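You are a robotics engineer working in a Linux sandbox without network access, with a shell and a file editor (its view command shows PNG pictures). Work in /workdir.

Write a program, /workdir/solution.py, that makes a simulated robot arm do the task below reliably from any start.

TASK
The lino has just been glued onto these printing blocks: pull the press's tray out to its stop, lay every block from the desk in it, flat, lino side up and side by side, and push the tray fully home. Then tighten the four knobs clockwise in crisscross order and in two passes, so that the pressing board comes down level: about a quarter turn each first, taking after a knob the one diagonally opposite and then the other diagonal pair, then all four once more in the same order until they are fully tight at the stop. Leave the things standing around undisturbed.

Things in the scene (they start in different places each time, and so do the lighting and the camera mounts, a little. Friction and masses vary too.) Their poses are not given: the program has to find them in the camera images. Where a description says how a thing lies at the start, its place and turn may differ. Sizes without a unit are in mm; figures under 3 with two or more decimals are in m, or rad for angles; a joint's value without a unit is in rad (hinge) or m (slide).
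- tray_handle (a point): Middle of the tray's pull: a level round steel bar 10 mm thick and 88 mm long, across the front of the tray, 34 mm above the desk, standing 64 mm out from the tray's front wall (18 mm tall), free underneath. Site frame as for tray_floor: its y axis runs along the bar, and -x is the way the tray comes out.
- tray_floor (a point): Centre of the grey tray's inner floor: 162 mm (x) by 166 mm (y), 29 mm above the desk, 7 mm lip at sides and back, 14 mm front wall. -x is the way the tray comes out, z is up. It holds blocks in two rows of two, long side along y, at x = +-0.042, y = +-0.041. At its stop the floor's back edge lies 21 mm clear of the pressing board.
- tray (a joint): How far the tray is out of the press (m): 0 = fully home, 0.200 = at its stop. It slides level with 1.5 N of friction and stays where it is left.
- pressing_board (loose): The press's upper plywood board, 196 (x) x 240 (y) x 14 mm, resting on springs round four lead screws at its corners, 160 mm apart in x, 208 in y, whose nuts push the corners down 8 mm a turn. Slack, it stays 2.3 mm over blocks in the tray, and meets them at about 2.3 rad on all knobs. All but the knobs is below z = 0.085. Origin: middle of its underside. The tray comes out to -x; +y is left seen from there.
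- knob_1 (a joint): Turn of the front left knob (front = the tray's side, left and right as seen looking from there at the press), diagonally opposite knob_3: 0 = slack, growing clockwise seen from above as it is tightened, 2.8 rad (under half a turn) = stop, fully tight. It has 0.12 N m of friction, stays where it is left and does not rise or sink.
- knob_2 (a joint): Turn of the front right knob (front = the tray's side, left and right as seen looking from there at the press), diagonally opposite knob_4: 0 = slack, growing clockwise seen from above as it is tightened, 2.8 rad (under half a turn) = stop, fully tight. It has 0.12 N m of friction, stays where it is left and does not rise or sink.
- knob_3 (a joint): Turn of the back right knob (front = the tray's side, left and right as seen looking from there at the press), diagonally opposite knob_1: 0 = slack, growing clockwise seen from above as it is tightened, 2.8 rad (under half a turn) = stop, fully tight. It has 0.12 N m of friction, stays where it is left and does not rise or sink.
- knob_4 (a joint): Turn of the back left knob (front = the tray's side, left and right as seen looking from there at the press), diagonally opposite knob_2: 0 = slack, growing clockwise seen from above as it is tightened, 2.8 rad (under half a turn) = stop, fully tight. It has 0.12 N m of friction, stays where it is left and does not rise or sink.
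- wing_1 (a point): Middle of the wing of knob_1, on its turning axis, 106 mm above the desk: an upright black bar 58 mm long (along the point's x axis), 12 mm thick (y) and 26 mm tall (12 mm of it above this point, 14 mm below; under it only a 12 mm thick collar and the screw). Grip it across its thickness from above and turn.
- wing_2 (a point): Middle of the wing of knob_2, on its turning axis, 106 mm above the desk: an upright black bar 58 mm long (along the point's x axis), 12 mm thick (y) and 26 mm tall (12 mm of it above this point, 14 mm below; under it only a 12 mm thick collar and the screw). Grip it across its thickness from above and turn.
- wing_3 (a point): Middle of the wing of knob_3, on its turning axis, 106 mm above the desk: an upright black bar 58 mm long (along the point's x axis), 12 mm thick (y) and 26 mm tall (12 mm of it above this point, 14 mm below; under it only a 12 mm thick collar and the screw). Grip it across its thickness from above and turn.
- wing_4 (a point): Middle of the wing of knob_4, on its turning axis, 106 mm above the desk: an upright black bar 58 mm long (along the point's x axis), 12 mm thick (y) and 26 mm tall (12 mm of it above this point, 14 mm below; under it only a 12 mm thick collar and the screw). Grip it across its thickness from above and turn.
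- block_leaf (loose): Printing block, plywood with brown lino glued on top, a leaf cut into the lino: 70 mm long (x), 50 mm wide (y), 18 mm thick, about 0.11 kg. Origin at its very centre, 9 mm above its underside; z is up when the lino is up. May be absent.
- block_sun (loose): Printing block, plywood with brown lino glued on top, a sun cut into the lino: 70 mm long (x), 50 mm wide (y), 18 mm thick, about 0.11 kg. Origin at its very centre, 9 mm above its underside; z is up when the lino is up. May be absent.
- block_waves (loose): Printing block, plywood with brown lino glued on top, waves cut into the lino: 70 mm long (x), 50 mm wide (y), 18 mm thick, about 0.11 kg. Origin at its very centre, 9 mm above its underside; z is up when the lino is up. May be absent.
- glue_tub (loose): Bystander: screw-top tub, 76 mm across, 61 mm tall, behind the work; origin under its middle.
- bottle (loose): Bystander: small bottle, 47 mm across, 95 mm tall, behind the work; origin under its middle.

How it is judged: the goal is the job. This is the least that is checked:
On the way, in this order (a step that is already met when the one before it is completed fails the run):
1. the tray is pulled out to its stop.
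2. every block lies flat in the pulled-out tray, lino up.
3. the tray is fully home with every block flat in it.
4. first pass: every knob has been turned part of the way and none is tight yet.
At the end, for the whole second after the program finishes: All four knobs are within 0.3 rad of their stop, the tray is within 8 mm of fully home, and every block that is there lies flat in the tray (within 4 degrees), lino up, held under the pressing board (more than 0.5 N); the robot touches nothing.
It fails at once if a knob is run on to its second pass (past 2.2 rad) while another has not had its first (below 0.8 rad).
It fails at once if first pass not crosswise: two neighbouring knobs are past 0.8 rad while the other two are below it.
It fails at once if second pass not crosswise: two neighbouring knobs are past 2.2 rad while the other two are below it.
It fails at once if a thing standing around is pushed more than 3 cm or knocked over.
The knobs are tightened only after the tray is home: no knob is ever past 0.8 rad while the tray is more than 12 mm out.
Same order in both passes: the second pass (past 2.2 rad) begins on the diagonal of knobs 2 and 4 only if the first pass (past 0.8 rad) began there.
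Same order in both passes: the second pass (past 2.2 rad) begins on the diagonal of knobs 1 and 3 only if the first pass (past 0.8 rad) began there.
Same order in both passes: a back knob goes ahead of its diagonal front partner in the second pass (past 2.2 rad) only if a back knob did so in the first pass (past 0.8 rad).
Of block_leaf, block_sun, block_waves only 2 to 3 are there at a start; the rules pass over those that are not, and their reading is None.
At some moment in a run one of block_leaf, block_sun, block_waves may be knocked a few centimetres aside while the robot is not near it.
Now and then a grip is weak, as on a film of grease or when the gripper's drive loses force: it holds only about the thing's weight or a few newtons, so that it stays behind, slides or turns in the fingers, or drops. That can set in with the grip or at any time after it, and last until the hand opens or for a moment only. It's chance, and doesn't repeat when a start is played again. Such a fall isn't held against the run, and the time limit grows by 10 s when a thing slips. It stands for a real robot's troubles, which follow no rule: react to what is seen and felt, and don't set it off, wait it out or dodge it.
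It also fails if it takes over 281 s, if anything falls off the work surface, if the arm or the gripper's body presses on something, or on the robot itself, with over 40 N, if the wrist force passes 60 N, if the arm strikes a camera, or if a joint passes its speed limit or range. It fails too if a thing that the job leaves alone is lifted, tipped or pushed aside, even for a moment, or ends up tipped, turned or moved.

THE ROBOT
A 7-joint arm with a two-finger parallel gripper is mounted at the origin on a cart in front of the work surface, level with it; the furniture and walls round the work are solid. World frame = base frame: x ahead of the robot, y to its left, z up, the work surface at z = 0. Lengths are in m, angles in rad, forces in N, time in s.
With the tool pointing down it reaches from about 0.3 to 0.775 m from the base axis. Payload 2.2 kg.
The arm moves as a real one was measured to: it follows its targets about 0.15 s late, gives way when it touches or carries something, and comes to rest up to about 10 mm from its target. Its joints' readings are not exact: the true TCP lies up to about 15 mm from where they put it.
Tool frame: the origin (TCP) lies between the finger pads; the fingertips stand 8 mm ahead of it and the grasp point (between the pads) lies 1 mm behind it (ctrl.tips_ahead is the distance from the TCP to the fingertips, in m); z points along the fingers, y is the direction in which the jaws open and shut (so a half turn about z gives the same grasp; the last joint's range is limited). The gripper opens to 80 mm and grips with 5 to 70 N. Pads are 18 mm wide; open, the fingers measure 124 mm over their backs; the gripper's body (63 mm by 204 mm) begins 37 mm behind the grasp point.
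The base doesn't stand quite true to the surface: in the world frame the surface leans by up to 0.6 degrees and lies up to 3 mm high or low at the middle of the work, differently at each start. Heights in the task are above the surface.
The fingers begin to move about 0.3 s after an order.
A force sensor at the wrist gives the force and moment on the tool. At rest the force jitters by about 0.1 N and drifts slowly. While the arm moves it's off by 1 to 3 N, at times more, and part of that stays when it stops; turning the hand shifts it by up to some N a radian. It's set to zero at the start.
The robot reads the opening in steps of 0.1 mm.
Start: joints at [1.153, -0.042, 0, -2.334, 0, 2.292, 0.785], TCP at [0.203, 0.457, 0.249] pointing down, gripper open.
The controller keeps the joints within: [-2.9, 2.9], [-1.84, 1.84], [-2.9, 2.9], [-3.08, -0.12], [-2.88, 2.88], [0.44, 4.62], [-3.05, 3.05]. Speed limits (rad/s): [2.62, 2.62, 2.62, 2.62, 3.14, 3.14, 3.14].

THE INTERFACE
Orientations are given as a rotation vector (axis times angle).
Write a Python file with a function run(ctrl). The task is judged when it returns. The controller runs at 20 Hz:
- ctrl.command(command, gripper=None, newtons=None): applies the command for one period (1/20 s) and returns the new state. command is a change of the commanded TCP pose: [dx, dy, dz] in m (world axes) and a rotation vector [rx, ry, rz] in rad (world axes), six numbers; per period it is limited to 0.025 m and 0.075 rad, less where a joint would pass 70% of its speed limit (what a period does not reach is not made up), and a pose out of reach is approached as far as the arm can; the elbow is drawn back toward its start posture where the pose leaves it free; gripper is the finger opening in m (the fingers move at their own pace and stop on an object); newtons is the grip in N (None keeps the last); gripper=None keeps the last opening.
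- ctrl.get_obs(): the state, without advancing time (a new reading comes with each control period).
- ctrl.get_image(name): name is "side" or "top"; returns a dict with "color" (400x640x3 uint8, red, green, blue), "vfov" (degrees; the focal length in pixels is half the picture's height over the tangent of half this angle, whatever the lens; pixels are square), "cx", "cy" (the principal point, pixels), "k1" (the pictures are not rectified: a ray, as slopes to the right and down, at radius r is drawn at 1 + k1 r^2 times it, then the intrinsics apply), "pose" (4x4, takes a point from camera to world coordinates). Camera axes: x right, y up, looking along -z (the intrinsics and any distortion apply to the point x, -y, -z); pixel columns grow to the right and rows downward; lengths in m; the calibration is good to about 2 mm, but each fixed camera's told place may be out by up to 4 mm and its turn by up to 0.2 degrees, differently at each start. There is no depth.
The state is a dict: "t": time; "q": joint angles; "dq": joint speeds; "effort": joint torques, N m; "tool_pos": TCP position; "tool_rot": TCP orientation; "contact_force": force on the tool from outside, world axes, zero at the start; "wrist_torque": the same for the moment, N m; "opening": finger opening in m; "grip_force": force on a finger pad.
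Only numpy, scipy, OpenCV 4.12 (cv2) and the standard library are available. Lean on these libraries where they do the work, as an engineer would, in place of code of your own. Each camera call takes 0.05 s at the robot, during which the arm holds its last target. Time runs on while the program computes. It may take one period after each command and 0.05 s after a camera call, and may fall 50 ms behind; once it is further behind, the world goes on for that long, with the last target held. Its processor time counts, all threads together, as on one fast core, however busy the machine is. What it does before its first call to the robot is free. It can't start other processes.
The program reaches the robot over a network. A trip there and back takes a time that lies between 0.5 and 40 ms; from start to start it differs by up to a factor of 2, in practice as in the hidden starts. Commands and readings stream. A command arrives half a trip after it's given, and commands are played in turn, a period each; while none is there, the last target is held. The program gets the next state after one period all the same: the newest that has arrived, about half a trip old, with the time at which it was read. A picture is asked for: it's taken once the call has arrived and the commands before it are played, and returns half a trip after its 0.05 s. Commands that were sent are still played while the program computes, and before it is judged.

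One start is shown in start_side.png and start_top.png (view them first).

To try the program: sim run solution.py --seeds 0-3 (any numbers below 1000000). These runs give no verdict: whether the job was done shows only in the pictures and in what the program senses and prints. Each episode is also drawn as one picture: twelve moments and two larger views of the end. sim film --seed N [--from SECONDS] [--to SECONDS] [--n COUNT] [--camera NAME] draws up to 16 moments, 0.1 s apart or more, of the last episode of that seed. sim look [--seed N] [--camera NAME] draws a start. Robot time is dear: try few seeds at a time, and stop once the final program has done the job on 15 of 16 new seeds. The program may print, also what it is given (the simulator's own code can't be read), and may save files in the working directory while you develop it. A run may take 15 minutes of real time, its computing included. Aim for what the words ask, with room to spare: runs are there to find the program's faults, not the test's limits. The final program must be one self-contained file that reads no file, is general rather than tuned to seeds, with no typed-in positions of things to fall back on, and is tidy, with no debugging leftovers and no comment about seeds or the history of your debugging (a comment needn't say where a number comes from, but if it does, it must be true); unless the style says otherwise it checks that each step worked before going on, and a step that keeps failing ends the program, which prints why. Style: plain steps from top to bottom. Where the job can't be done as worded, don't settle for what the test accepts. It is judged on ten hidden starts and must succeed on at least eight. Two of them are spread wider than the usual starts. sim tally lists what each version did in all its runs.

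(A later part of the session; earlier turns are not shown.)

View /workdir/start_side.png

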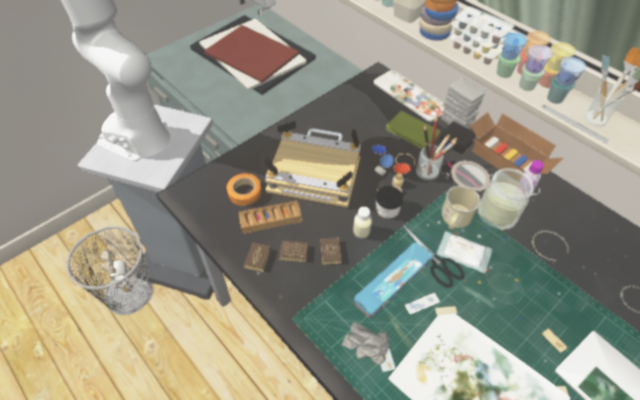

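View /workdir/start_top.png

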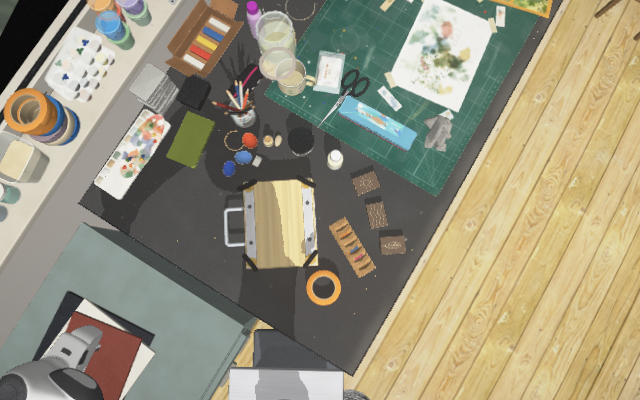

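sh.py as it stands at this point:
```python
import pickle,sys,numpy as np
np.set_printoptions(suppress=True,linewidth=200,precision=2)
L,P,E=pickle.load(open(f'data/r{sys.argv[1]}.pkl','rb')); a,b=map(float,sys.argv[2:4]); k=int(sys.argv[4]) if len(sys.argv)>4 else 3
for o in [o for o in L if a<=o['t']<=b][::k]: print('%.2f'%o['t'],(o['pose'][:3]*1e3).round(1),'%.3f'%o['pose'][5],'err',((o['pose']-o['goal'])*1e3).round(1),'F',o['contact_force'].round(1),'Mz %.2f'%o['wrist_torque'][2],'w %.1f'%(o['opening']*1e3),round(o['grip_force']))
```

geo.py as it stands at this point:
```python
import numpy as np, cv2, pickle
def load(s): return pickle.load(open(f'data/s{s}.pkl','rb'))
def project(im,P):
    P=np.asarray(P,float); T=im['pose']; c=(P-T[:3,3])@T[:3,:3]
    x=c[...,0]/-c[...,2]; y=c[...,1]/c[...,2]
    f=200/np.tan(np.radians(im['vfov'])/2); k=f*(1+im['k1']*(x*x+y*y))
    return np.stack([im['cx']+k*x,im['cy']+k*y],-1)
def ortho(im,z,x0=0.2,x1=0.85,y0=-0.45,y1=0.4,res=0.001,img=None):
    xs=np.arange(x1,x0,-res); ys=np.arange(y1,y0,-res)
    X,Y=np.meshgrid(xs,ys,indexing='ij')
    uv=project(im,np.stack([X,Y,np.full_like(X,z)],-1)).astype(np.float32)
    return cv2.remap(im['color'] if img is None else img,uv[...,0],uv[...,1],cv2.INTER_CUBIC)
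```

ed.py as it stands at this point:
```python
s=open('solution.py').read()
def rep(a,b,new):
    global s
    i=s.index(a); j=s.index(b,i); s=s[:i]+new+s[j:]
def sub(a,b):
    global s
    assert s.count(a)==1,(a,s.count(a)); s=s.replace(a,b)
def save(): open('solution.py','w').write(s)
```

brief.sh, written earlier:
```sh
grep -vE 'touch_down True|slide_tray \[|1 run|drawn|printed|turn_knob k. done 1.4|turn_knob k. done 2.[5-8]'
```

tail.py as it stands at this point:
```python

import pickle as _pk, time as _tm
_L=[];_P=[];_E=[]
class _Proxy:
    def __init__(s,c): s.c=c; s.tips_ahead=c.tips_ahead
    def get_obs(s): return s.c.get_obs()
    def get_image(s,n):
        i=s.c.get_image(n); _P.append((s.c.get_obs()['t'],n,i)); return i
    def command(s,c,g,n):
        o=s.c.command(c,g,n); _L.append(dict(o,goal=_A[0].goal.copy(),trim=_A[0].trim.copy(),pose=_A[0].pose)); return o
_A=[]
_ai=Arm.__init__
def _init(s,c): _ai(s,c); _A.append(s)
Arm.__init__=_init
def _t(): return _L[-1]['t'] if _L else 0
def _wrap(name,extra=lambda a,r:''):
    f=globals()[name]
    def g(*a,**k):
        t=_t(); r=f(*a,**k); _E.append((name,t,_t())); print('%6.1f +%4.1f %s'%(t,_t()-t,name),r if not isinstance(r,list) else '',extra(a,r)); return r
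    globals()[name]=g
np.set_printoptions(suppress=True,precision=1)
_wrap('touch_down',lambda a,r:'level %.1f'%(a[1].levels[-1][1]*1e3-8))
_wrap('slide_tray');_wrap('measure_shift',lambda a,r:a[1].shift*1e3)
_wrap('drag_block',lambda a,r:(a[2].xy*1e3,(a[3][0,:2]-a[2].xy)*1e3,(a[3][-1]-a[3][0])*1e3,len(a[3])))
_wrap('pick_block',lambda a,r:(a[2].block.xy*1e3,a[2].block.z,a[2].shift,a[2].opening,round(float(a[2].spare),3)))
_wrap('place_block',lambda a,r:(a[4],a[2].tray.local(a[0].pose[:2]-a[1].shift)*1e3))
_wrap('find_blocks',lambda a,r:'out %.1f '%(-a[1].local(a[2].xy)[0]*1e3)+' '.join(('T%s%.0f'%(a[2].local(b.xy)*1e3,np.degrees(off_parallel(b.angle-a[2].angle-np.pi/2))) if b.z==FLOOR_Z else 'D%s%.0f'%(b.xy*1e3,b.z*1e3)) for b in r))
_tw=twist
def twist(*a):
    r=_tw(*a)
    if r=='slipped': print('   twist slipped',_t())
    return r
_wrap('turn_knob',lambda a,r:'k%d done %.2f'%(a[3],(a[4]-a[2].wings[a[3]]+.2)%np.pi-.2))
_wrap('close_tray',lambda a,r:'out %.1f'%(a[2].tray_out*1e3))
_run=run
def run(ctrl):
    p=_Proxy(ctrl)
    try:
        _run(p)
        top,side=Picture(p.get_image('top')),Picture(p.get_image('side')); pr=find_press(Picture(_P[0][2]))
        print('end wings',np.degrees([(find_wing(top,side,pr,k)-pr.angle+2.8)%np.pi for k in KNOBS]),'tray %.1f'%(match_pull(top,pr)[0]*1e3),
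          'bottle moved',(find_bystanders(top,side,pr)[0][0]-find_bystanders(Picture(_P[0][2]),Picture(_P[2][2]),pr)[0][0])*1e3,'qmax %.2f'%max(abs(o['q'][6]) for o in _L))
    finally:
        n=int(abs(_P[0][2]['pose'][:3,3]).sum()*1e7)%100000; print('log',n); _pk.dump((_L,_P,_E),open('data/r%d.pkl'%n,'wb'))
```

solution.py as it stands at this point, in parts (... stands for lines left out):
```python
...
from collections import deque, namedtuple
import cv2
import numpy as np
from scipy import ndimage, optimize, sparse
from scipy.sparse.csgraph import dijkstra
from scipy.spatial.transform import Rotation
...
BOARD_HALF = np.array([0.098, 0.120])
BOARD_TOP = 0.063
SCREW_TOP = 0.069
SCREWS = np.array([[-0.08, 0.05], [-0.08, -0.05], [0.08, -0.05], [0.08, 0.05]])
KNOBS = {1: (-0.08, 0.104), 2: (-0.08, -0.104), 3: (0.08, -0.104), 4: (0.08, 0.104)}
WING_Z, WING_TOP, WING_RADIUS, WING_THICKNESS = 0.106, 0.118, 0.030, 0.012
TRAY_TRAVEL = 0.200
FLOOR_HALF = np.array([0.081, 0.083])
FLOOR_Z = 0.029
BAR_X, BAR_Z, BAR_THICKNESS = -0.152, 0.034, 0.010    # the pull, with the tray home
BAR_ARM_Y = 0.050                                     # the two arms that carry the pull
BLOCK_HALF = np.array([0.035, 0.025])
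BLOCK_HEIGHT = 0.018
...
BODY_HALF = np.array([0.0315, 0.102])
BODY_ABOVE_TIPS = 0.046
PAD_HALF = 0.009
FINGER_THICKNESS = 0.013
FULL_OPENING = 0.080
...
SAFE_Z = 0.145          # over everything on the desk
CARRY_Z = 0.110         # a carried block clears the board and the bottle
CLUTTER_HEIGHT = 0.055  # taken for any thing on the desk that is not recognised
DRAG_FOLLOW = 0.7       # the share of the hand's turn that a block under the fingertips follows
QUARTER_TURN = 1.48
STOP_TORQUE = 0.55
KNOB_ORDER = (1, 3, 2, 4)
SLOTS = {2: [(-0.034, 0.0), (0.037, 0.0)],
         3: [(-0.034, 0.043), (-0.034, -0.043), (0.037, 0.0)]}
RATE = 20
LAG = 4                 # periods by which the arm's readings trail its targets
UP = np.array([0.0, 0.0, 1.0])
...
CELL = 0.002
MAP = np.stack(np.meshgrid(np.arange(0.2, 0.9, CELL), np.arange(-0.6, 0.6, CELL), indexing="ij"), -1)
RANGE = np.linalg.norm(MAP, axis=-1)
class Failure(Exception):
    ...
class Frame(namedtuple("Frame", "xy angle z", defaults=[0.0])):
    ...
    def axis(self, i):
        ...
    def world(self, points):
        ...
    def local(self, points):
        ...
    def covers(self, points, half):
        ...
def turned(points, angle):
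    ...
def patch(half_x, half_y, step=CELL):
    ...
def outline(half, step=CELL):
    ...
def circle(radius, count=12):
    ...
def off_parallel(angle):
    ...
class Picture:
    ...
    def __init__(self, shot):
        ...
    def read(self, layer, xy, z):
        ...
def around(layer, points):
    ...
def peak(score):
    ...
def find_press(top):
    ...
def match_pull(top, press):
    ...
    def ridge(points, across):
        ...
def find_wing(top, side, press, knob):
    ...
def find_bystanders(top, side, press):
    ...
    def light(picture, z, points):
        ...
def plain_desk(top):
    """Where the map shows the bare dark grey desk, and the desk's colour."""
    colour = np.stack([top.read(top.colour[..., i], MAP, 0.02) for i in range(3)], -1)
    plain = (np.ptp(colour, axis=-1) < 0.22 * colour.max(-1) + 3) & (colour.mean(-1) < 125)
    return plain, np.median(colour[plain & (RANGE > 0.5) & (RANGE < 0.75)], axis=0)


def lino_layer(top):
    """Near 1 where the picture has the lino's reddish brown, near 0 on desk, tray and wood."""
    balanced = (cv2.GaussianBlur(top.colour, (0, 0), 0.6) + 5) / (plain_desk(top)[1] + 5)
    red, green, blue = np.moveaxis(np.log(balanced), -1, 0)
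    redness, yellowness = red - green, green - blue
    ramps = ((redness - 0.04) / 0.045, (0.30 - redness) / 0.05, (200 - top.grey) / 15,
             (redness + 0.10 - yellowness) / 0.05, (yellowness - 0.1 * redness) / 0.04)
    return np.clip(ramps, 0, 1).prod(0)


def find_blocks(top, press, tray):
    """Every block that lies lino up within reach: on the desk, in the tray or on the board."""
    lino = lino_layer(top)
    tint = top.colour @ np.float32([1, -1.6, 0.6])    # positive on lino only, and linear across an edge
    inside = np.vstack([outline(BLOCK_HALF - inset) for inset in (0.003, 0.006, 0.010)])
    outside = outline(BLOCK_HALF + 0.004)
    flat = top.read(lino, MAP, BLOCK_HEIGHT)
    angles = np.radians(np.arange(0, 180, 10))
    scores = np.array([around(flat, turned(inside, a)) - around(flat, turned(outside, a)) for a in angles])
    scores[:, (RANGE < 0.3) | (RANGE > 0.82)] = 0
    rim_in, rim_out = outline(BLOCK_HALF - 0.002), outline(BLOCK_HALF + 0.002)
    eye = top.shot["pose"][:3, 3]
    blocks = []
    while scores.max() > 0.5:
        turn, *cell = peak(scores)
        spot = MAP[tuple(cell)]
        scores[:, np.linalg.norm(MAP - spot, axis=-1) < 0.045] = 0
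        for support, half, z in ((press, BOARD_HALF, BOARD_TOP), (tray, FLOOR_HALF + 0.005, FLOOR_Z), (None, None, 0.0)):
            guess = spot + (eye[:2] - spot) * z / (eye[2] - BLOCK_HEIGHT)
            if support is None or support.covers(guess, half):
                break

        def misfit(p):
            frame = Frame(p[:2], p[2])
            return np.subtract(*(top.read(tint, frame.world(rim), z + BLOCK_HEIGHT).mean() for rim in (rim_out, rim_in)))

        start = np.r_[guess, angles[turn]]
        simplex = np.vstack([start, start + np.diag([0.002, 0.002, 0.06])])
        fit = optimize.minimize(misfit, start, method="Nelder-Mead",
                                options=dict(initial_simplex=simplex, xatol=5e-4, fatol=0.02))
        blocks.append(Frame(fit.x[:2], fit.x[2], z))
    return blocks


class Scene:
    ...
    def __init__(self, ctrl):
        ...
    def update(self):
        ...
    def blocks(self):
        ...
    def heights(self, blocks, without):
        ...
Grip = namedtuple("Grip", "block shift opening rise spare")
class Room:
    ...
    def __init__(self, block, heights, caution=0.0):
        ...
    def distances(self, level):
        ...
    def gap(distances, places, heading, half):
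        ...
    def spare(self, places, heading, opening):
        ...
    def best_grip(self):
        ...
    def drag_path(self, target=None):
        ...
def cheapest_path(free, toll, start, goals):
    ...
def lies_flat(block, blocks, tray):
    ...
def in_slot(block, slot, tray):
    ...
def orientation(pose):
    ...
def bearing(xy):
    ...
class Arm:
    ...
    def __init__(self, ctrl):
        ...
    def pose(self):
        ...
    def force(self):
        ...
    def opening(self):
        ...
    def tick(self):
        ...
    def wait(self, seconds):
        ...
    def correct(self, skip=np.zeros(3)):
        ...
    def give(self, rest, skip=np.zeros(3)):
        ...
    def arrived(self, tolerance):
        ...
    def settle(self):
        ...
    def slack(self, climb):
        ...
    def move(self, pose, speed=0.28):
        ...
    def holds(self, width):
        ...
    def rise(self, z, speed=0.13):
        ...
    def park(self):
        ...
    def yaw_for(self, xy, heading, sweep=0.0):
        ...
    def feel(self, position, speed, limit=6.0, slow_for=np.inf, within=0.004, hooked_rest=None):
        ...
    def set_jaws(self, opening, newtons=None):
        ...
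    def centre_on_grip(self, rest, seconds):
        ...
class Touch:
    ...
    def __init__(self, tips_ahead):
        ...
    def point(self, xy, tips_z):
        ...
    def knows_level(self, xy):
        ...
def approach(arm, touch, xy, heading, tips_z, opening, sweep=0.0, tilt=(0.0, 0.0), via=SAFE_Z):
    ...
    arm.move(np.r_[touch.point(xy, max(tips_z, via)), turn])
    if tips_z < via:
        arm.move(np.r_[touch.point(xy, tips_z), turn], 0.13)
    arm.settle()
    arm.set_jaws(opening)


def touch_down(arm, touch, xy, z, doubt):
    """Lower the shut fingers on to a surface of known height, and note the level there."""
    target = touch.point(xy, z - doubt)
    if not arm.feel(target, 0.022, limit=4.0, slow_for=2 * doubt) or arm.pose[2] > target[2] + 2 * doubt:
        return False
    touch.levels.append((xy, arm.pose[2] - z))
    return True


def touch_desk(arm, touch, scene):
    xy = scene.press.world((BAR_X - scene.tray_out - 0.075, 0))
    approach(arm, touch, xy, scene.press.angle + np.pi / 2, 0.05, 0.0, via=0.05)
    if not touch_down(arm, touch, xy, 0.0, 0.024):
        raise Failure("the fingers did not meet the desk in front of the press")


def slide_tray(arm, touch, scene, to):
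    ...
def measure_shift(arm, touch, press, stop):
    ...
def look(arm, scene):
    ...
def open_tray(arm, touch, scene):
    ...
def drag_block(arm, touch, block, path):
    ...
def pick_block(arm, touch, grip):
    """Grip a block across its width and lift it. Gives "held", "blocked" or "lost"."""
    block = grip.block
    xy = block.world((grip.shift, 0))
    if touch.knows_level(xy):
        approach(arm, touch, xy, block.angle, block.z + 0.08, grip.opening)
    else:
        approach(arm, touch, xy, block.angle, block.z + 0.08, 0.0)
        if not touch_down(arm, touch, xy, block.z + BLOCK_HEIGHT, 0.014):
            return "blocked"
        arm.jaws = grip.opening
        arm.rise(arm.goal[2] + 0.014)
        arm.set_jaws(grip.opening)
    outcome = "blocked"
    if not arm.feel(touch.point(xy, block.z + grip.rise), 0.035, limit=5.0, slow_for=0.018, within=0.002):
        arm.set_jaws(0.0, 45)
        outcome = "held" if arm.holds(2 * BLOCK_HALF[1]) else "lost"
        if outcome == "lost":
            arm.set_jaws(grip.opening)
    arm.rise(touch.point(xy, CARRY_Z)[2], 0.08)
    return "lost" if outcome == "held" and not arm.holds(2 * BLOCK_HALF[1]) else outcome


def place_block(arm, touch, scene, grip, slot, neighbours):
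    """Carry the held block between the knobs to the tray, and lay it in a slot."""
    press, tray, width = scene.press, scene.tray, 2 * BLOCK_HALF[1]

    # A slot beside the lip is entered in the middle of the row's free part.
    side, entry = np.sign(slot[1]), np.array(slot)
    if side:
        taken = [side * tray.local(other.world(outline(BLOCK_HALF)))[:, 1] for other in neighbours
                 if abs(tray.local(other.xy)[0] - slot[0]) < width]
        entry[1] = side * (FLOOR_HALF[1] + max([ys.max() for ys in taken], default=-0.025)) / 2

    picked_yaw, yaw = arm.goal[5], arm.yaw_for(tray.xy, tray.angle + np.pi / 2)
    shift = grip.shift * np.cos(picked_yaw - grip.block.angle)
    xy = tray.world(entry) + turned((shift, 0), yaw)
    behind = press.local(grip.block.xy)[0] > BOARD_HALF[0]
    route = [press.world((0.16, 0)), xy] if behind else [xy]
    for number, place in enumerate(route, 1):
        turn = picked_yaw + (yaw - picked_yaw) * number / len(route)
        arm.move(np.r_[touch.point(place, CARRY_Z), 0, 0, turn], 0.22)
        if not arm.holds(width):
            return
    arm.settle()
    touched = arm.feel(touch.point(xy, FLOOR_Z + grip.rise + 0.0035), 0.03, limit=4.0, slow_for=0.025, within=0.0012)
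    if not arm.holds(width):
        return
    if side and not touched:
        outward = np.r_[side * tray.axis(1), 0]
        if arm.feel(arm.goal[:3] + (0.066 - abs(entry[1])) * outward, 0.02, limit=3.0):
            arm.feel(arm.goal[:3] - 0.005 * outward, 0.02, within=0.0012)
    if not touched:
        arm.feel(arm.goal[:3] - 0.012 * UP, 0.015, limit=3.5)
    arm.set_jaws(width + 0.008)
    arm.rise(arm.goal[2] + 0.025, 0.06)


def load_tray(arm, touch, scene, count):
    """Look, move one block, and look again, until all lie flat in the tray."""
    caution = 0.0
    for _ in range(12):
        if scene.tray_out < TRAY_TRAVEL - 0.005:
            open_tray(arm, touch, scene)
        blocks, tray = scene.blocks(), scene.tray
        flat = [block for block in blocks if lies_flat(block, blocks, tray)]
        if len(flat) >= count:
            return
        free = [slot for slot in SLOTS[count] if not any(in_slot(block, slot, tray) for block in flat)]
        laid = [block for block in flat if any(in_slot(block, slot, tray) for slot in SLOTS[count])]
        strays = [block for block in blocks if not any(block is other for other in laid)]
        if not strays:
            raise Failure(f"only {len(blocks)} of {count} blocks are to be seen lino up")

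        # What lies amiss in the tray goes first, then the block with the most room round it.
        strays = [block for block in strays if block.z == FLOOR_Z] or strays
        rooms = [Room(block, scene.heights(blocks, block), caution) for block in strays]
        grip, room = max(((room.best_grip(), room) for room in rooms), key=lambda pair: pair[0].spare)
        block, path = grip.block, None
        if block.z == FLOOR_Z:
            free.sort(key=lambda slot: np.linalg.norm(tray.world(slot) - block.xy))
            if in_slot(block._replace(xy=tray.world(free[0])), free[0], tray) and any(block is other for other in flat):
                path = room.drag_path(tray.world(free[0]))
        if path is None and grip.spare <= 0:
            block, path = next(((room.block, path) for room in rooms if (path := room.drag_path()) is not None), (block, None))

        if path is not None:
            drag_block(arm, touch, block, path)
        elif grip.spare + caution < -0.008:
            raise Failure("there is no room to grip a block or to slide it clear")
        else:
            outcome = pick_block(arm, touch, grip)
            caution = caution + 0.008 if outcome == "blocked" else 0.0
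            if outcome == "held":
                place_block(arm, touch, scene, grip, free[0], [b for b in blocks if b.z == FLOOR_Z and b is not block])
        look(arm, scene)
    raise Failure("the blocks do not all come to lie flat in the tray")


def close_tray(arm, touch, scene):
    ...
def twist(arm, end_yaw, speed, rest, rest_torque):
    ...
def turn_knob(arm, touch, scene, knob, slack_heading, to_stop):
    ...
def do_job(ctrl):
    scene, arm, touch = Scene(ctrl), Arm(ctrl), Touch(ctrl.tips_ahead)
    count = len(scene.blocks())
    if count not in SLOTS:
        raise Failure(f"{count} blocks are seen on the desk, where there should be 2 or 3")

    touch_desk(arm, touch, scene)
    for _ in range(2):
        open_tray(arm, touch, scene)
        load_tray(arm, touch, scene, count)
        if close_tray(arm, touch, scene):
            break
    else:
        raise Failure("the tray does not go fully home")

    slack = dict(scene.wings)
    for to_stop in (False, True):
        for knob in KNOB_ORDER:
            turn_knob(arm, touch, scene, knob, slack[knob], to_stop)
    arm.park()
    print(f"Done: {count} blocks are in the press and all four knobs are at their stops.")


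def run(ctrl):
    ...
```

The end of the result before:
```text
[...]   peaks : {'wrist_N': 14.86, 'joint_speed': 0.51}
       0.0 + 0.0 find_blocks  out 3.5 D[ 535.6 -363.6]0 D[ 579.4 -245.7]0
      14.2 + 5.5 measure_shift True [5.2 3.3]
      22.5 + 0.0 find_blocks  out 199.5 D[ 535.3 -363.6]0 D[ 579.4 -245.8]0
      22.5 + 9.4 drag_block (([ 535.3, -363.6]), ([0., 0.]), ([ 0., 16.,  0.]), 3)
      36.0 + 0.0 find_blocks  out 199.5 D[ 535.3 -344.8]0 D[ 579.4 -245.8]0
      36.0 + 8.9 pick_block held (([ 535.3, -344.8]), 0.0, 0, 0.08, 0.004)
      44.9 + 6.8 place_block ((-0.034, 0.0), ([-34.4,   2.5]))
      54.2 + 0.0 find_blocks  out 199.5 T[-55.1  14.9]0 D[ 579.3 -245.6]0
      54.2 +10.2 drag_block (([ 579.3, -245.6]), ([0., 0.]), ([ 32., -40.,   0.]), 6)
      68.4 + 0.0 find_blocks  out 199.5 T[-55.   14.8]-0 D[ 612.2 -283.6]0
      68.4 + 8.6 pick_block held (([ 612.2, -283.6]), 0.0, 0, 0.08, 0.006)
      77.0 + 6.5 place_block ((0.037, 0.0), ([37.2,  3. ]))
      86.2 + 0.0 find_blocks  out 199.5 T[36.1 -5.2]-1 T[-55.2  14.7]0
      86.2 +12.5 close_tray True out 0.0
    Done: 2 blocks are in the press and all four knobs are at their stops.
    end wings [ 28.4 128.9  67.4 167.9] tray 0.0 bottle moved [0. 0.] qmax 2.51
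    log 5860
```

```bash
cd /workdir; python3 sh.py 54462 38 40.4 2; cat > t10.py <<'E'
from solution import *
import geo,pickle,glob
L,P,E=pickle.load(open('data/r30351.pkl','rb')); top=Picture(P[2][2] if P[2][1]=='top' else P[1][2])
cv2.imwrite('a.png',np.hstack([geo.ortho(top.shot,.08,.4,.8,-.35,.25,.0008),cv2.cvtColor(geo.ortho(top.shot,.08,.4,.8,-.35,.25,.0008,(lino_layer(top)*255).astype(np.uint8)),cv2.COLOR_GRAY2RGB)])[...,::-1])
print(plain_desk(top)[1],[np.median(top.read(top.colour[...,i],np.array([.49,-.04])+patch(.01,.01),.08)) for i in range(3)])
# floor contact height relative to the desk level, in all logged runs
for f in glob.glob('data/r*.pkl'):
    L,P,E=pickle.load(open(f,'rb')); td=[e for e in E if e[0]=='touch_down'][0]; lv=[o['pose'][2] for o in L if o['t']<=td[2]][-1]
    print(f,[round(1e3*(min(o['pose'][2] for o in L if a<o['t']<b)-lv-.029),1) for n,a,b in E if n=='place_block'])
E
python3 t10.py
```

View /workdir/a.png

```text
38.00 [617.8 248.9  88.4] 3.069 err [ -0.9  -0.9  10.8 -12.6  15.3  -0.1] F [-0.7 -0.2 -1. ] Mz 0.04 w 49.6 45
38.10 [617.9 248.5  82.6] 3.069 err [ -0.8  -1.3   8.9 -15.1  15.8   0.1] F [ 0.5 -0.8 -1.4] Mz 0.04 w 49.6 45
38.20 [618.3 248.6  76.8] 3.070 err [ -0.4  -1.2   6.1 -14.7  12.    0.5] F [ 0.  -1.  -1.6] Mz 0.04 w 49.6 45
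38.30 [619.1 248.9  72.2] 3.070 err [  0.3  -0.9   4.4 -13.1   6.4   0.9] F [-0.1 -1.5 -1.7] Mz 0.04 w 49.6 45
38.40 [619.9 249.3  69.1] 3.070 err [  1.2  -0.6   4.3 -11.3   0.9   1.2] F [-0.7 -1.2 -1. ] Mz 0.05 w 49.6 45
38.50 [620.4 249.7  66.7] 3.069 err [ 1.7 -0.2  5.  -8.8 -2.6 -0.1] F [-0.5  0.  -1.1] Mz 0.04 w 49.6 45
38.60 [620.5 250.1  64.2] 3.066 err [ 1.8  0.2  5.5 -6.  -3.8 -3. ] F [-0.2 -0.5 -1. ] Mz 0.04 w 49.6 45
38.70 [620.2 250.3  61.3] 3.064 err [ 1.5  0.4  5.5 -3.4 -3.3 -4.8] F [-0.3 -0.7 -1.7] Mz 0.04 w 49.6 45
38.80 [619.8 250.3  58.1] 3.064 err [ 1.1  0.4  5.3 -1.1 -2.1 -5.1] F [-0.2 -1.1 -1.2] Mz 0.05 w 49.6 45
38.90 [619.4 250.2  55. ] 3.065 err [ 0.6  0.3  5.2  0.6 -0.8 -4.3] F [-0.3 -0.8 -1.7] Mz 0.05 w 49.6 45
39.00 [619. 250.  52.] 3.066 err [ 0.2  0.2  2.5  1.6  0.1 -3. ] F [-0.2 -1.7 -1.8] Mz 0.05 w 49.6 45
39.10 [618.6 249.9  49.3] 3.068 err [-0.1  0.  -0.2  2.   0.6 -1.7] F [-2.7 -1.6  4. ] Mz 0.01 w 49.6 45
39.20 [618.8 250.   48.6] 3.069 err [ 0.1  0.1  0.1  2.2 -0.6 -0.6] F [-0.5 -1.1 -0.5] Mz 0.05 w 49.6 45
39.30 [618.8 250.   48.5] 3.069 err [ 0.1  0.2  0.1  2.  -1.  -0. ] F [-1.1 -1.2  0.4] Mz 0.04 w 49.6 45
39.40 [618.8 250.1  48.4] 3.070 err [ 0.1  0.2 -0.   1.8 -1.2  0.2] F [-1.3 -1.3  1.1] Mz 0.03 w 49.6 45
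39.50 [618.9 250.1  48.4] 3.070 err [ 0.2  0.3 -0.   1.8 -1.6  0.3] F [-1.1 -1.3  1.6] Mz 0.02 w 49.6 45
39.60 [619.  250.2  48.4] 3.070 err [ 0.3  0.3 -0.   1.9 -1.8  0.3] F [-0.6 -0.8  0. ] Mz 0.06 w 51.3 0
39.70 [619.  250.2  48.4] 3.070 err [ 0.3  0.3 -0.   2.3 -1.9  0.5] F [-0.4 -0.9 -0.3] Mz 0.04 w 57.0 0
39.80 [619.1 250.2  48.4] 3.070 err [ 0.4  0.4 -0.6  2.6 -1.9  0.6] F [-0.5 -1.1  0. ] Mz 0.06 w 57.9 0
39.90 [619.1 250.2  48.3] 3.070 err [ 0.4  0.4 -4.   2.8 -1.9  0.5] F [-0.5 -1.1  0.2] Mz 0.06 w 58.0 0
40.00 [618.7 250.1  48. ] 3.067 err [-0.   0.2 -9.8  2.6 -0.6 -2. ] F [-0.7 -1.1 -0. ] Mz 0.05 w 58.0 0
40.10 [618.8 250.2  48.5] 3.066 err [  0.1   0.4 -15.5   2.7  -0.9  -3.6] F [-0.3 -0.9 -1.1] Mz 0.05 w 58.0 0
40.20 [619.4 250.6  52. ] 3.065 err [  0.7   0.7 -17.5   2.9  -2.3  -4.6] F [-0.4 -1.2 -0.4] Mz 0.04 w 58.0 0
40.30 [620.3 250.9  58.7] 3.064 err [  1.6   1.  -14.2   2.7  -3.4  -5.7] F [-0.1 -0.3 -0.1] Mz 0.05 w 58.0 0
40.40 [621.  251.1  66.1] 3.062 err [ 2.3  1.3 -8.3  2.2 -3.4 -6.9] F [-0.1 -1.2  0.4] Mz 0.04 w 58.0 0
[68.78999  73.10866  70.342705] [np.float32(168.18784), np.float32(144.71362), np.float32(110.59211)]
data/r22393.pkl [np.float64(6.3), np.float64(5.2)]
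data/r5860.pkl [np.float64(5.7), np.float64(5.8)]
data/r87742.pkl [np.float64(3.8), np.float64(5.5), np.float64(5.8)]
data/r7130.pkl [np.float64(6.7), np.float64(6.4)]
data/r1750.pkl [np.float64(3.3), np.float64(5.3), np.float64(5.3)]
data/r30351.pkl [np.float64(1.4), np.float64(6.4)]
data/r57999.pkl [np.float64(2.8), np.float64(5.7), np.float64(5.5)]
data/r54462.pkl [np.float64(7.2), np.float64(7.9), np.float64(6.3)]
data/r88223.pkl [np.float64(2.6), np.float64(5.3), np.float64(6.0)]
data/r77020.pkl [np.float64(6.0), np.float64(4.7)]
data/r37091.pkl [np.float64(4.3), np.float64(6.3), np.float64(6.4)]
data/r54601.pkl [np.float64(5.4), np.float64(4.9), np.float64(5.1)]
data/r57497.pkl [np.float64(2.7), np.float64(6.5), np.float64(5.9)]
data/r3.pkl [np.float64(5.1), np.float64(5.7), np.float64(4.7)]
data/r59972.pkl [np.float64(5.7), np.float64(5.1)]
```

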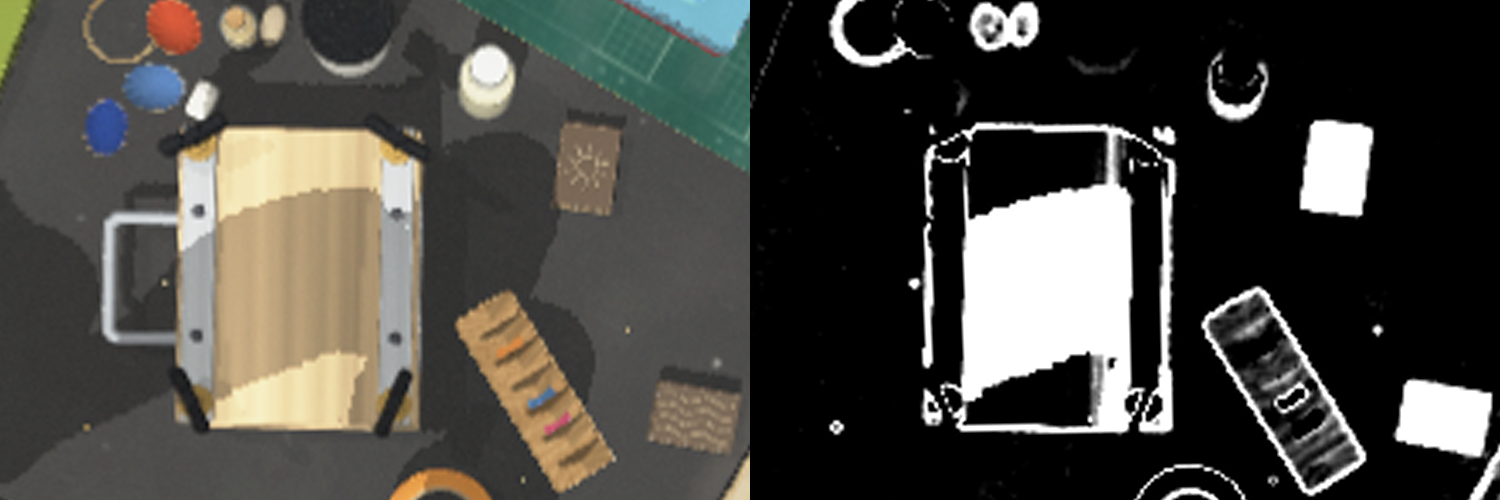

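```bash
cd /workdir; cat > t10.py <<'E'
from solution import *
import geo,pickle,glob
np.set_printoptions(suppress=True,precision=2)
L,P,E=pickle.load(open('data/r30351.pkl','rb'))
shots=[('106',P[0][2])]+[(s,geo.load(s)['top'][0]) for s in range(0,64,4)]
for s,sh in shots:
    top=Picture(sh); pl,c=plain_desk(top); pr=find_press(top)
    col=np.stack([top.read(top.colour[...,i],MAP,.02) for i in range(3)],-1)
    c2=np.median(col[pl&(np.linalg.norm(MAP-pr.xy,axis=-1)<.25)],0); f=lambda c:-np.diff(np.log(c+5))
    b=find_blocks(top,pr,pr)[0]
    print(s,f(c),f(c2),'lino',f(np.median(col[b.covers(MAP,BLOCK_HALF-.004)],0))-f(c2),'rack',f(np.median(col[np.linalg.norm(MAP-[.5,-.175],axis=-1)<.02],0))-f(c2))
    if s=='106': cv2.imwrite('a.png',(col*(pl&(RANGE>.5)&(RANGE<.75))[...,None]*2)[::-1,::-1,::-1].astype(np.uint8))
E
python3 t10.py
```

View /workdir/a.png

```text
106 [-0.06  0.04] [0.02 0.04] lino [0.12 0.14] rack [0.2  0.29]
0 [0.01 0.03] [0.01 0.02] lino [0.12 0.14] rack [0.21 0.32]
4 [0.01 0.02] [0.01 0.02] lino [0.13 0.14] rack [0.21 0.34]
8 [0.04 0.05] [0.04 0.05] lino [0.12 0.13] rack [0.17 0.3 ]
12 [0.01 0.02] [0.01 0.02] lino [0.1  0.11] rack [0.21 0.32]
16 [0.01 0.02] [0.01 0.02] lino [0.12 0.13] rack [0.21 0.35]
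20 [0.01 0.02] [0.01 0.02] lino [0.14 0.15] rack [0.21 0.33]
24 [0.02 0.02] [0.02 0.02] lino [0.12 0.12] rack [0.21 0.32]
28 [ 0.01 -0.  ] [ 0.01 -0.  ] lino [0.11 0.12] rack [0.2  0.34]
32 [-0. -0.] [-0. -0.] lino [0.13 0.15] rack [0.22 0.32]
36 [0.03 0.05] [0.04 0.05] lino [0.11 0.12] rack [0.18 0.32]
40 [0.02 0.03] [0.03 0.03] lino [0.1  0.12] rack [0.2  0.33]
44 [0.03 0.03] [0.03 0.02] lino [0.14 0.15] rack [0.22 0.32]
48 [0.04 0.05] [0.04 0.05] lino [0.13 0.13] rack [0.22 0.35]
52 [0.02 0.02] [0.02 0.02] lino [0.14 0.15] rack [0.21 0.32]
56 [0.01 0.01] [0.01 0.02] lino [0.13 0.15] rack [0.22 0.35]
60 [0.02 0.03] [0.03 0.04] lino [0.13 0.13] rack [0.2  0.29]
```

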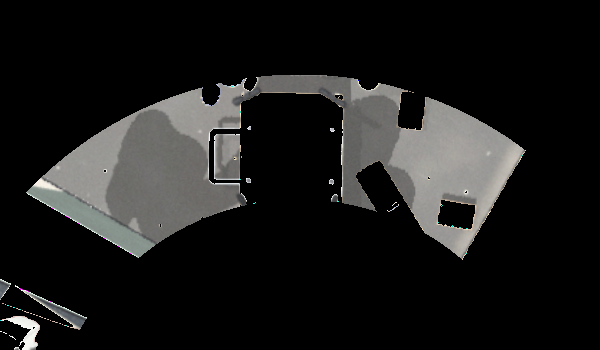

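```bash
cd /workdir; python3 - <<'E'
from ed import *
sub("and the desk's colour.","and the tint that the light gives it.")
sub("    return plain, np.median(colour[plain & (RANGE > 0.5) & (RANGE < 0.75)], axis=0)","    desk = colour[plain & (RANGE > 0.5) & (RANGE < 0.75)] + 5\n    return plain, np.median(desk / desk.mean(1, keepdims=True), axis=0)")
sub("/ (plain_desk(top)[1] + 5)","/ plain_desk(top)[1]")
sub("(redness + 0.10 - yellowness) / 0.05","(redness + 0.09 - yellowness) / 0.045")
sub("    count = len(scene.blocks())\n","    count = sum(block.z == 0 for block in scene.blocks())\n")
sub('''        blocks, tray = scene.blocks(), scene.tray
''','''        # Shade on the board can pass for lino, so a block there counts only if one is missing.
        blocks, tray = sorted(scene.blocks(), key=lambda block: block.z == BOARD_TOP)[:count], scene.tray
''')
sub('''Gives "held", "blocked" or "lost"."""''','''

    Gives "held", "blocked" or "lost", and the grip as it turned out."""''')
sub('and lift it. \n','and lift it.\n')
sub('''            return "blocked"
''','''            return "blocked", grip
''')
sub('''        outcome = "held" if arm''','''        grip = grip._replace(rise=arm.pose[2] - touch.point(xy, block.z)[2])
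        outcome = "held" if arm''')
sub('''    return "lost" if outcome == "held" and not arm.holds(2 * BLOCK_HALF[1]) else outcome
''','''    if outcome == "held" and not arm.holds(2 * BLOCK_HALF[1]):
        outcome = "lost"
    return outcome, grip
''')
sub("outcome = pick_block(","outcome, grip = pick_block(")
rep("    touched = arm.feel(touch.point(xy, FLOOR_Z","    if side and not",'''    hover = touch.point(xy, FLOOR_Z + grip.rise + 0.004)
    touched = arm.feel(hover, 0.03, limit=4.0, slow_for=0.025, within=0.0012)
    if not arm.holds(width):
        return
    if touched and arm.pose[2] < hover[2]:
        touched, arm.goal[2] = False, arm.pose[2] + 0.003
''')
save()
t=open('tail.py').read()
t=t.replace("print('%6.1f +%4.1f %s'%(t,_t()-t,name),r if not isinstance(r,list) else '',","print('%6.1f +%4.1f %s'%(t,_t()-t,name),r[0] if isinstance(r,tuple) else r if not isinstance(r,list) else '',")
t=t.replace("        o=s.c.command(c,g,n);","        g,n=_fault(g,n); o=s.c.command(c,g,n);")
t+='''
_F=[];_S={}
def _fault(g,n):
    if not _L or not _F: return g,n
    o=_L[-1]; k,v=_F[0]
    if k=='drop':
        if 't' not in _S and g==0 and abs(o['opening']-.05)<.002 and o['grip_force']>20 and o['tool_pos'][1]>v and o['tool_pos'][2]>.09: _S['t']=o['t']; print('  INJECT drop',o['t'])
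        if 't' in _S:
            if o['t']<_S['t']+.25: return .058,n
            _S.clear(); _F.pop(0)
    if k=='weak':
        if 't' not in _S and o['t']>v and g==0 and abs(o['opening']-.012)<.001 and o['wrist_torque'][2]>.12: _S['t']=o['t']; print('  INJECT weak',o['t'])
        if 't' in _S:
            if g==0: return g,5
            _S.clear(); _F.pop(0)
    return g,n
'''
open('tail.py','w').write(t)
E
cat > inj.sh <<'E'
# usage: inj.sh seed faults
cat solution.py tail.py > dev_$1.py; echo "_F+=$2" >> dev_$1.py; sim run dev_$1.py --seeds $1 > data/out_$1.txt 2>&1; rm dev_$1.py
E
cat > t11.py <<'E'
import solution,geo,pickle,glob,numpy as np
src=open('solution.py').read().replace("        spot = MAP[tuple(cell)]\n","        spot = MAP[tuple(cell)]; HI.append(scores.max())\n").replace("    return blocks\n","    LO.append(scores.max()); return blocks\n")
g=dict(HI=[],LO=[]); exec(src,g)
shots=[geo.load(s)['top'][0] for s in range(64)]+[pickle.load(open(f,'rb'))[1][0][2] for f in glob.glob('data/r*.pkl')]
for sh in shots:
    top=g['Picture'](sh); p=g['find_press'](top); b=g['find_blocks'](top,p,p)
    if any(x.z>0 for x in b): print('board')
print(np.sort(g['HI'])[:6],np.sort(g['LO'])[-6:])
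E
python3 t11.py
bash inj.sh 106 "[('drop',-0.03),('weak',0),('weak',150)]" & bash inj.sh 104 "[('drop',-0.17),('drop',0.15)]" & bash inj.sh 105 "[('drop',-0.12),('drop',0.10)]" & wait; for s in 106 104 105; do sed 's/array//g' data/out_$s.txt | bash brief.sh; done
```

```text
[0.8213417  0.82864547 0.82864547 0.8510682  0.8681598  0.8733734 ] [0.33201823 0.33201823 0.3413485  0.3441129  0.41629595 0.44222638]
seed 106: ran (59.63 s, 2.97 s of it while the program computed)
  peaks (forces smoothed over 0.04 s; joint_speed as a share of its limit): {'wrist_N': 10.68, 'joint_speed': 0.43}
       0.0 + 0.0 find_blocks  out 7.0 D[ 469.9 -316. ]0 D[ 680.1 -225. ]0
      14.0 + 5.5 measure_shift True [8.9 3.1]
      22.3 + 0.0 find_blocks  out 201.0 D[ 469.9 -315.6]0 D[ 679.3 -225. ]0
      22.3 +11.5 pick_block held (([ 469.9, -315.6]), 0.0, 0, 0.08, 0.02)
      INJECT drop 35.85
      33.8 + 3.1 place_block None ((-0.034, 0.0), ([-29.8,  -5.7]))
      39.2 + 0.0 find_blocks  out 201.5 D[ 679.7 -225.2]0
      39.2 + 8.6 pick_block held (([ 679.7, -225.2]), 0.0, 0.014, 0.08, 0.0)
      47.9 + 6.7 place_block None ((-0.034, 0.0), ([-34.3, -11.8]))
      57.2 + 0.0 find_blocks  out 201.5 T[-53.4  45.5]2
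    Stopped: only 1 of 2 blocks are to be seen lino up.
    end wings [  6.7  98.2  47.2 129.7] tray 201.5 bottle moved [0. 0.] qmax 1.93
    log 30351
seed 104: ran (149.08 s, 9.18 s of it while the program computed)
  peaks (forces smoothed over 0.04 s; joint_speed as a share of its limit): {'wrist_N': 11.42, 'joint_speed': 0.48}
       0.0 + 0.0 find_blocks  out 3.0 D[ 626.9 -265.9]0 D[ 503.4 -303.6]0
      13.9 + 5.5 measure_shift True [11.   0.9]
      22.2 + 0.0 find_blocks  out 200.0 D[ 626.8 -265.9]0 D[ 503.4 -303.6]0
      22.2 +11.3 pick_block held (([ 626.8, -265.9]), 0.0, 0, 0.08, 0.024)
      INJECT drop 34.2833
      33.4 + 3.0 place_block None ((-0.034, 0.0), ([-28.2,  -5.5]))
      38.7 + 0.0 find_blocks  out 200.0 D[575.3 -85.8]0 D[ 552.8 -320.6]0
      38.7 + 9.0 pick_block held (([ 552.8, -320.6]), 0.0, 0, 0.08, 0.009)
      INJECT drop 50.1083
      47.7 + 3.0 place_block None ((-0.034, 0.0), ([-29.1,  -6. ]))
      53.0 + 0.0 find_blocks  out 200.0 T[-21.5 -11. ]2 D[575.3 -86. ]0
      53.0 + 7.9 drag_block None (([556.5, 275.5]), ([0., 0.]), ([8., 8., 0.]), 2)
      63.2 + 0.0 find_blocks  out 200.5 T[-28.9  -1.3]2 D[575.5 -86. ]0
      63.2 + 7.0 drag_block None (([566.3, 283.3]), ([0., 0.]), ([0., 0., 0.]), 1)
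      72.5 + 0.0 find_blocks  out 200.5 D[575.3 -85.9]0 T[-29.2  -0.9]4
      72.5 + 7.0 drag_block None (([566.6, 283.6]), ([0., 0.]), ([0., 0., 0.]), 1)
      81.9 + 0.0 find_blocks  out 200.5 T[-29.2  -0.5]4 D[575.1 -86. ]0
      81.9 + 7.0 drag_block None (([567. , 283.5]), ([0., 0.]), ([0., 0., 0.]), 1)
      91.1 + 0.0 find_blocks  out 200.5 D[575.4 -85.8]0 T[-29.4  -0.3]4
      91.1 + 7.0 drag_block None (([567.2, 283.7]), ([0., 0.]), ([0., 0., 0.]), 1)
     100.5 + 0.0 find_blocks  out 200.5 T[-29.6   0.1]3 D[575.5 -85.8]0
     100.5 + 7.0 drag_block None (([567.7, 283.9]), ([0., 0.]), ([0., 0., 0.]), 1)
     109.8 + 0.0 find_blocks  out 200.5 T[-29.8   0.6]4 D[575.4 -85.8]0
     109.8 + 7.0 drag_block None (([568.1, 284.1]), ([0., 0.]), ([0., 0., 0.]), 1)
     119.1 + 0.0 find_blocks  out 200.5 T[-29.8   0.9]4 D[575.4 -85.9]0
     119.1 + 7.0 drag_block None (([568.5, 284.2]), ([0., 0.]), ([0., 0., 0.]), 1)
     128.3 + 0.0 find_blocks  out 200.5 D[575.5 -85.9]0 T[-30.4   1.5]5
     128.3 + 7.0 drag_block None (([569. , 284.7]), ([0., 0.]), ([0., 0., 0.]), 1)
     137.6 + 0.0 find_blocks  out 200.5 D[575.3 -85.8]0 T[-30.5   1.7]6
     137.6 + 7.0 drag_block None (([569.3, 284.8]), ([0., 0.]), ([0., 0., 0.]), 1)
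    Stopped: the blocks do not all come to lie flat in the tray.
    end wings [171.4 102.4  43.9 139.9] tray 200.5 bottle moved [0. 0.] qmax 1.93
    log 7130
seed 105: ran (182.91 s, 4.93 s of it while the program computed)
  peaks (forces smoothed over 0.04 s; joint_speed as a share of its limit): {'wrist_N': 12.19, 'joint_speed': 0.47}
       0.0 + 0.0 find_blocks  out 13.5 D[ 580.2 -267.9]0 D[ 657.4 -211.8]0
      13.6 + 5.8 measure_shift True [ 2.  -6.5]
      22.2 + 0.0 find_blocks  out 202.5 D[ 579.9 -267.8]0 D[ 657.3 -211.7]0
      22.2 +11.2 pick_block held (([ 579.9, -267.8]), 0.0, 0, 0.08, 0.016)
      INJECT drop 34.2833
      33.4 + 2.8 place_block None ((-0.034, 0.0), ([-30.4,  -7.3]))
      38.4 + 0.0 find_blocks  out 202.5 D[ 614.2 -192.8]0 D[573.2 -84. ]0
      38.4 + 8.5 pick_block held (([ 614.2, -192.8]), 0.0, 0, 0.08, 0.01)
      INJECT drop 48.6583
      46.9 + 2.5 place_block None ((-0.034, 0.0), ([-29.7,  -6.9]))
      51.7 + 0.0 find_blocks  out 202.5 D[575.8 -79.8]0 T[ 1.2 -2.4]-18
      51.7 + 6.3 pick_block held (([575.3, 263. ]), 0.029, 0, 0.068, 0.018)
      58.0 + 4.5 place_block None ((-0.034, 0.0), ([-34.3,   2. ]))
      65.0 + 0.0 find_blocks  out 202.5 T[-32.3  -0.8]-0 D[576.1 -79.7]0
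      65.0 +12.9 drag_block None (([576.1, -79.7]), ([-7.7, -9.2]), ([  48. , -112. , -523.6]), 20)
      81.6 + 0.0 find_blocks  out 202.5 T[-32.5  -0.8]0 D[ 629.4 -193.4]0
      81.6 + 8.3 pick_block held (([ 629.4, -193.4]), 0.0, 0, 0.08, 0.004)
      90.0 + 6.8 place_block None ((0.037, 0.0), ([36.2,  1. ]))
      99.5 + 0.0 find_blocks  out 202.5 T[-32.3  -0.7]-0 T[38.1  2. ]0
      99.5 +12.5 close_tray True out 1.0
     112.0 + 7.9 turn_knob None k1 done 1.46
     119.9 + 8.4 turn_knob None k3 done 1.45
     128.3 + 6.6 turn_knob None k2 done 1.46
     134.9 + 8.4 turn_knob None k4 done 1.44
     143.4 + 7.8 turn_knob None k1 done 2.73
     151.1 + 8.6 turn_knob None k3 done 2.53
     159.7 + 9.1 turn_knob None k2 done 2.66
     168.8 + 8.1 turn_knob None k4 done 2.75
    Done: 2 blocks are in the press and all four knobs are at their stops.
    end wings [ 27.2 130.7  67.7 168.2] tray 1.0 bottle moved [-2.  0.] qmax 2.14
    log 59972
```

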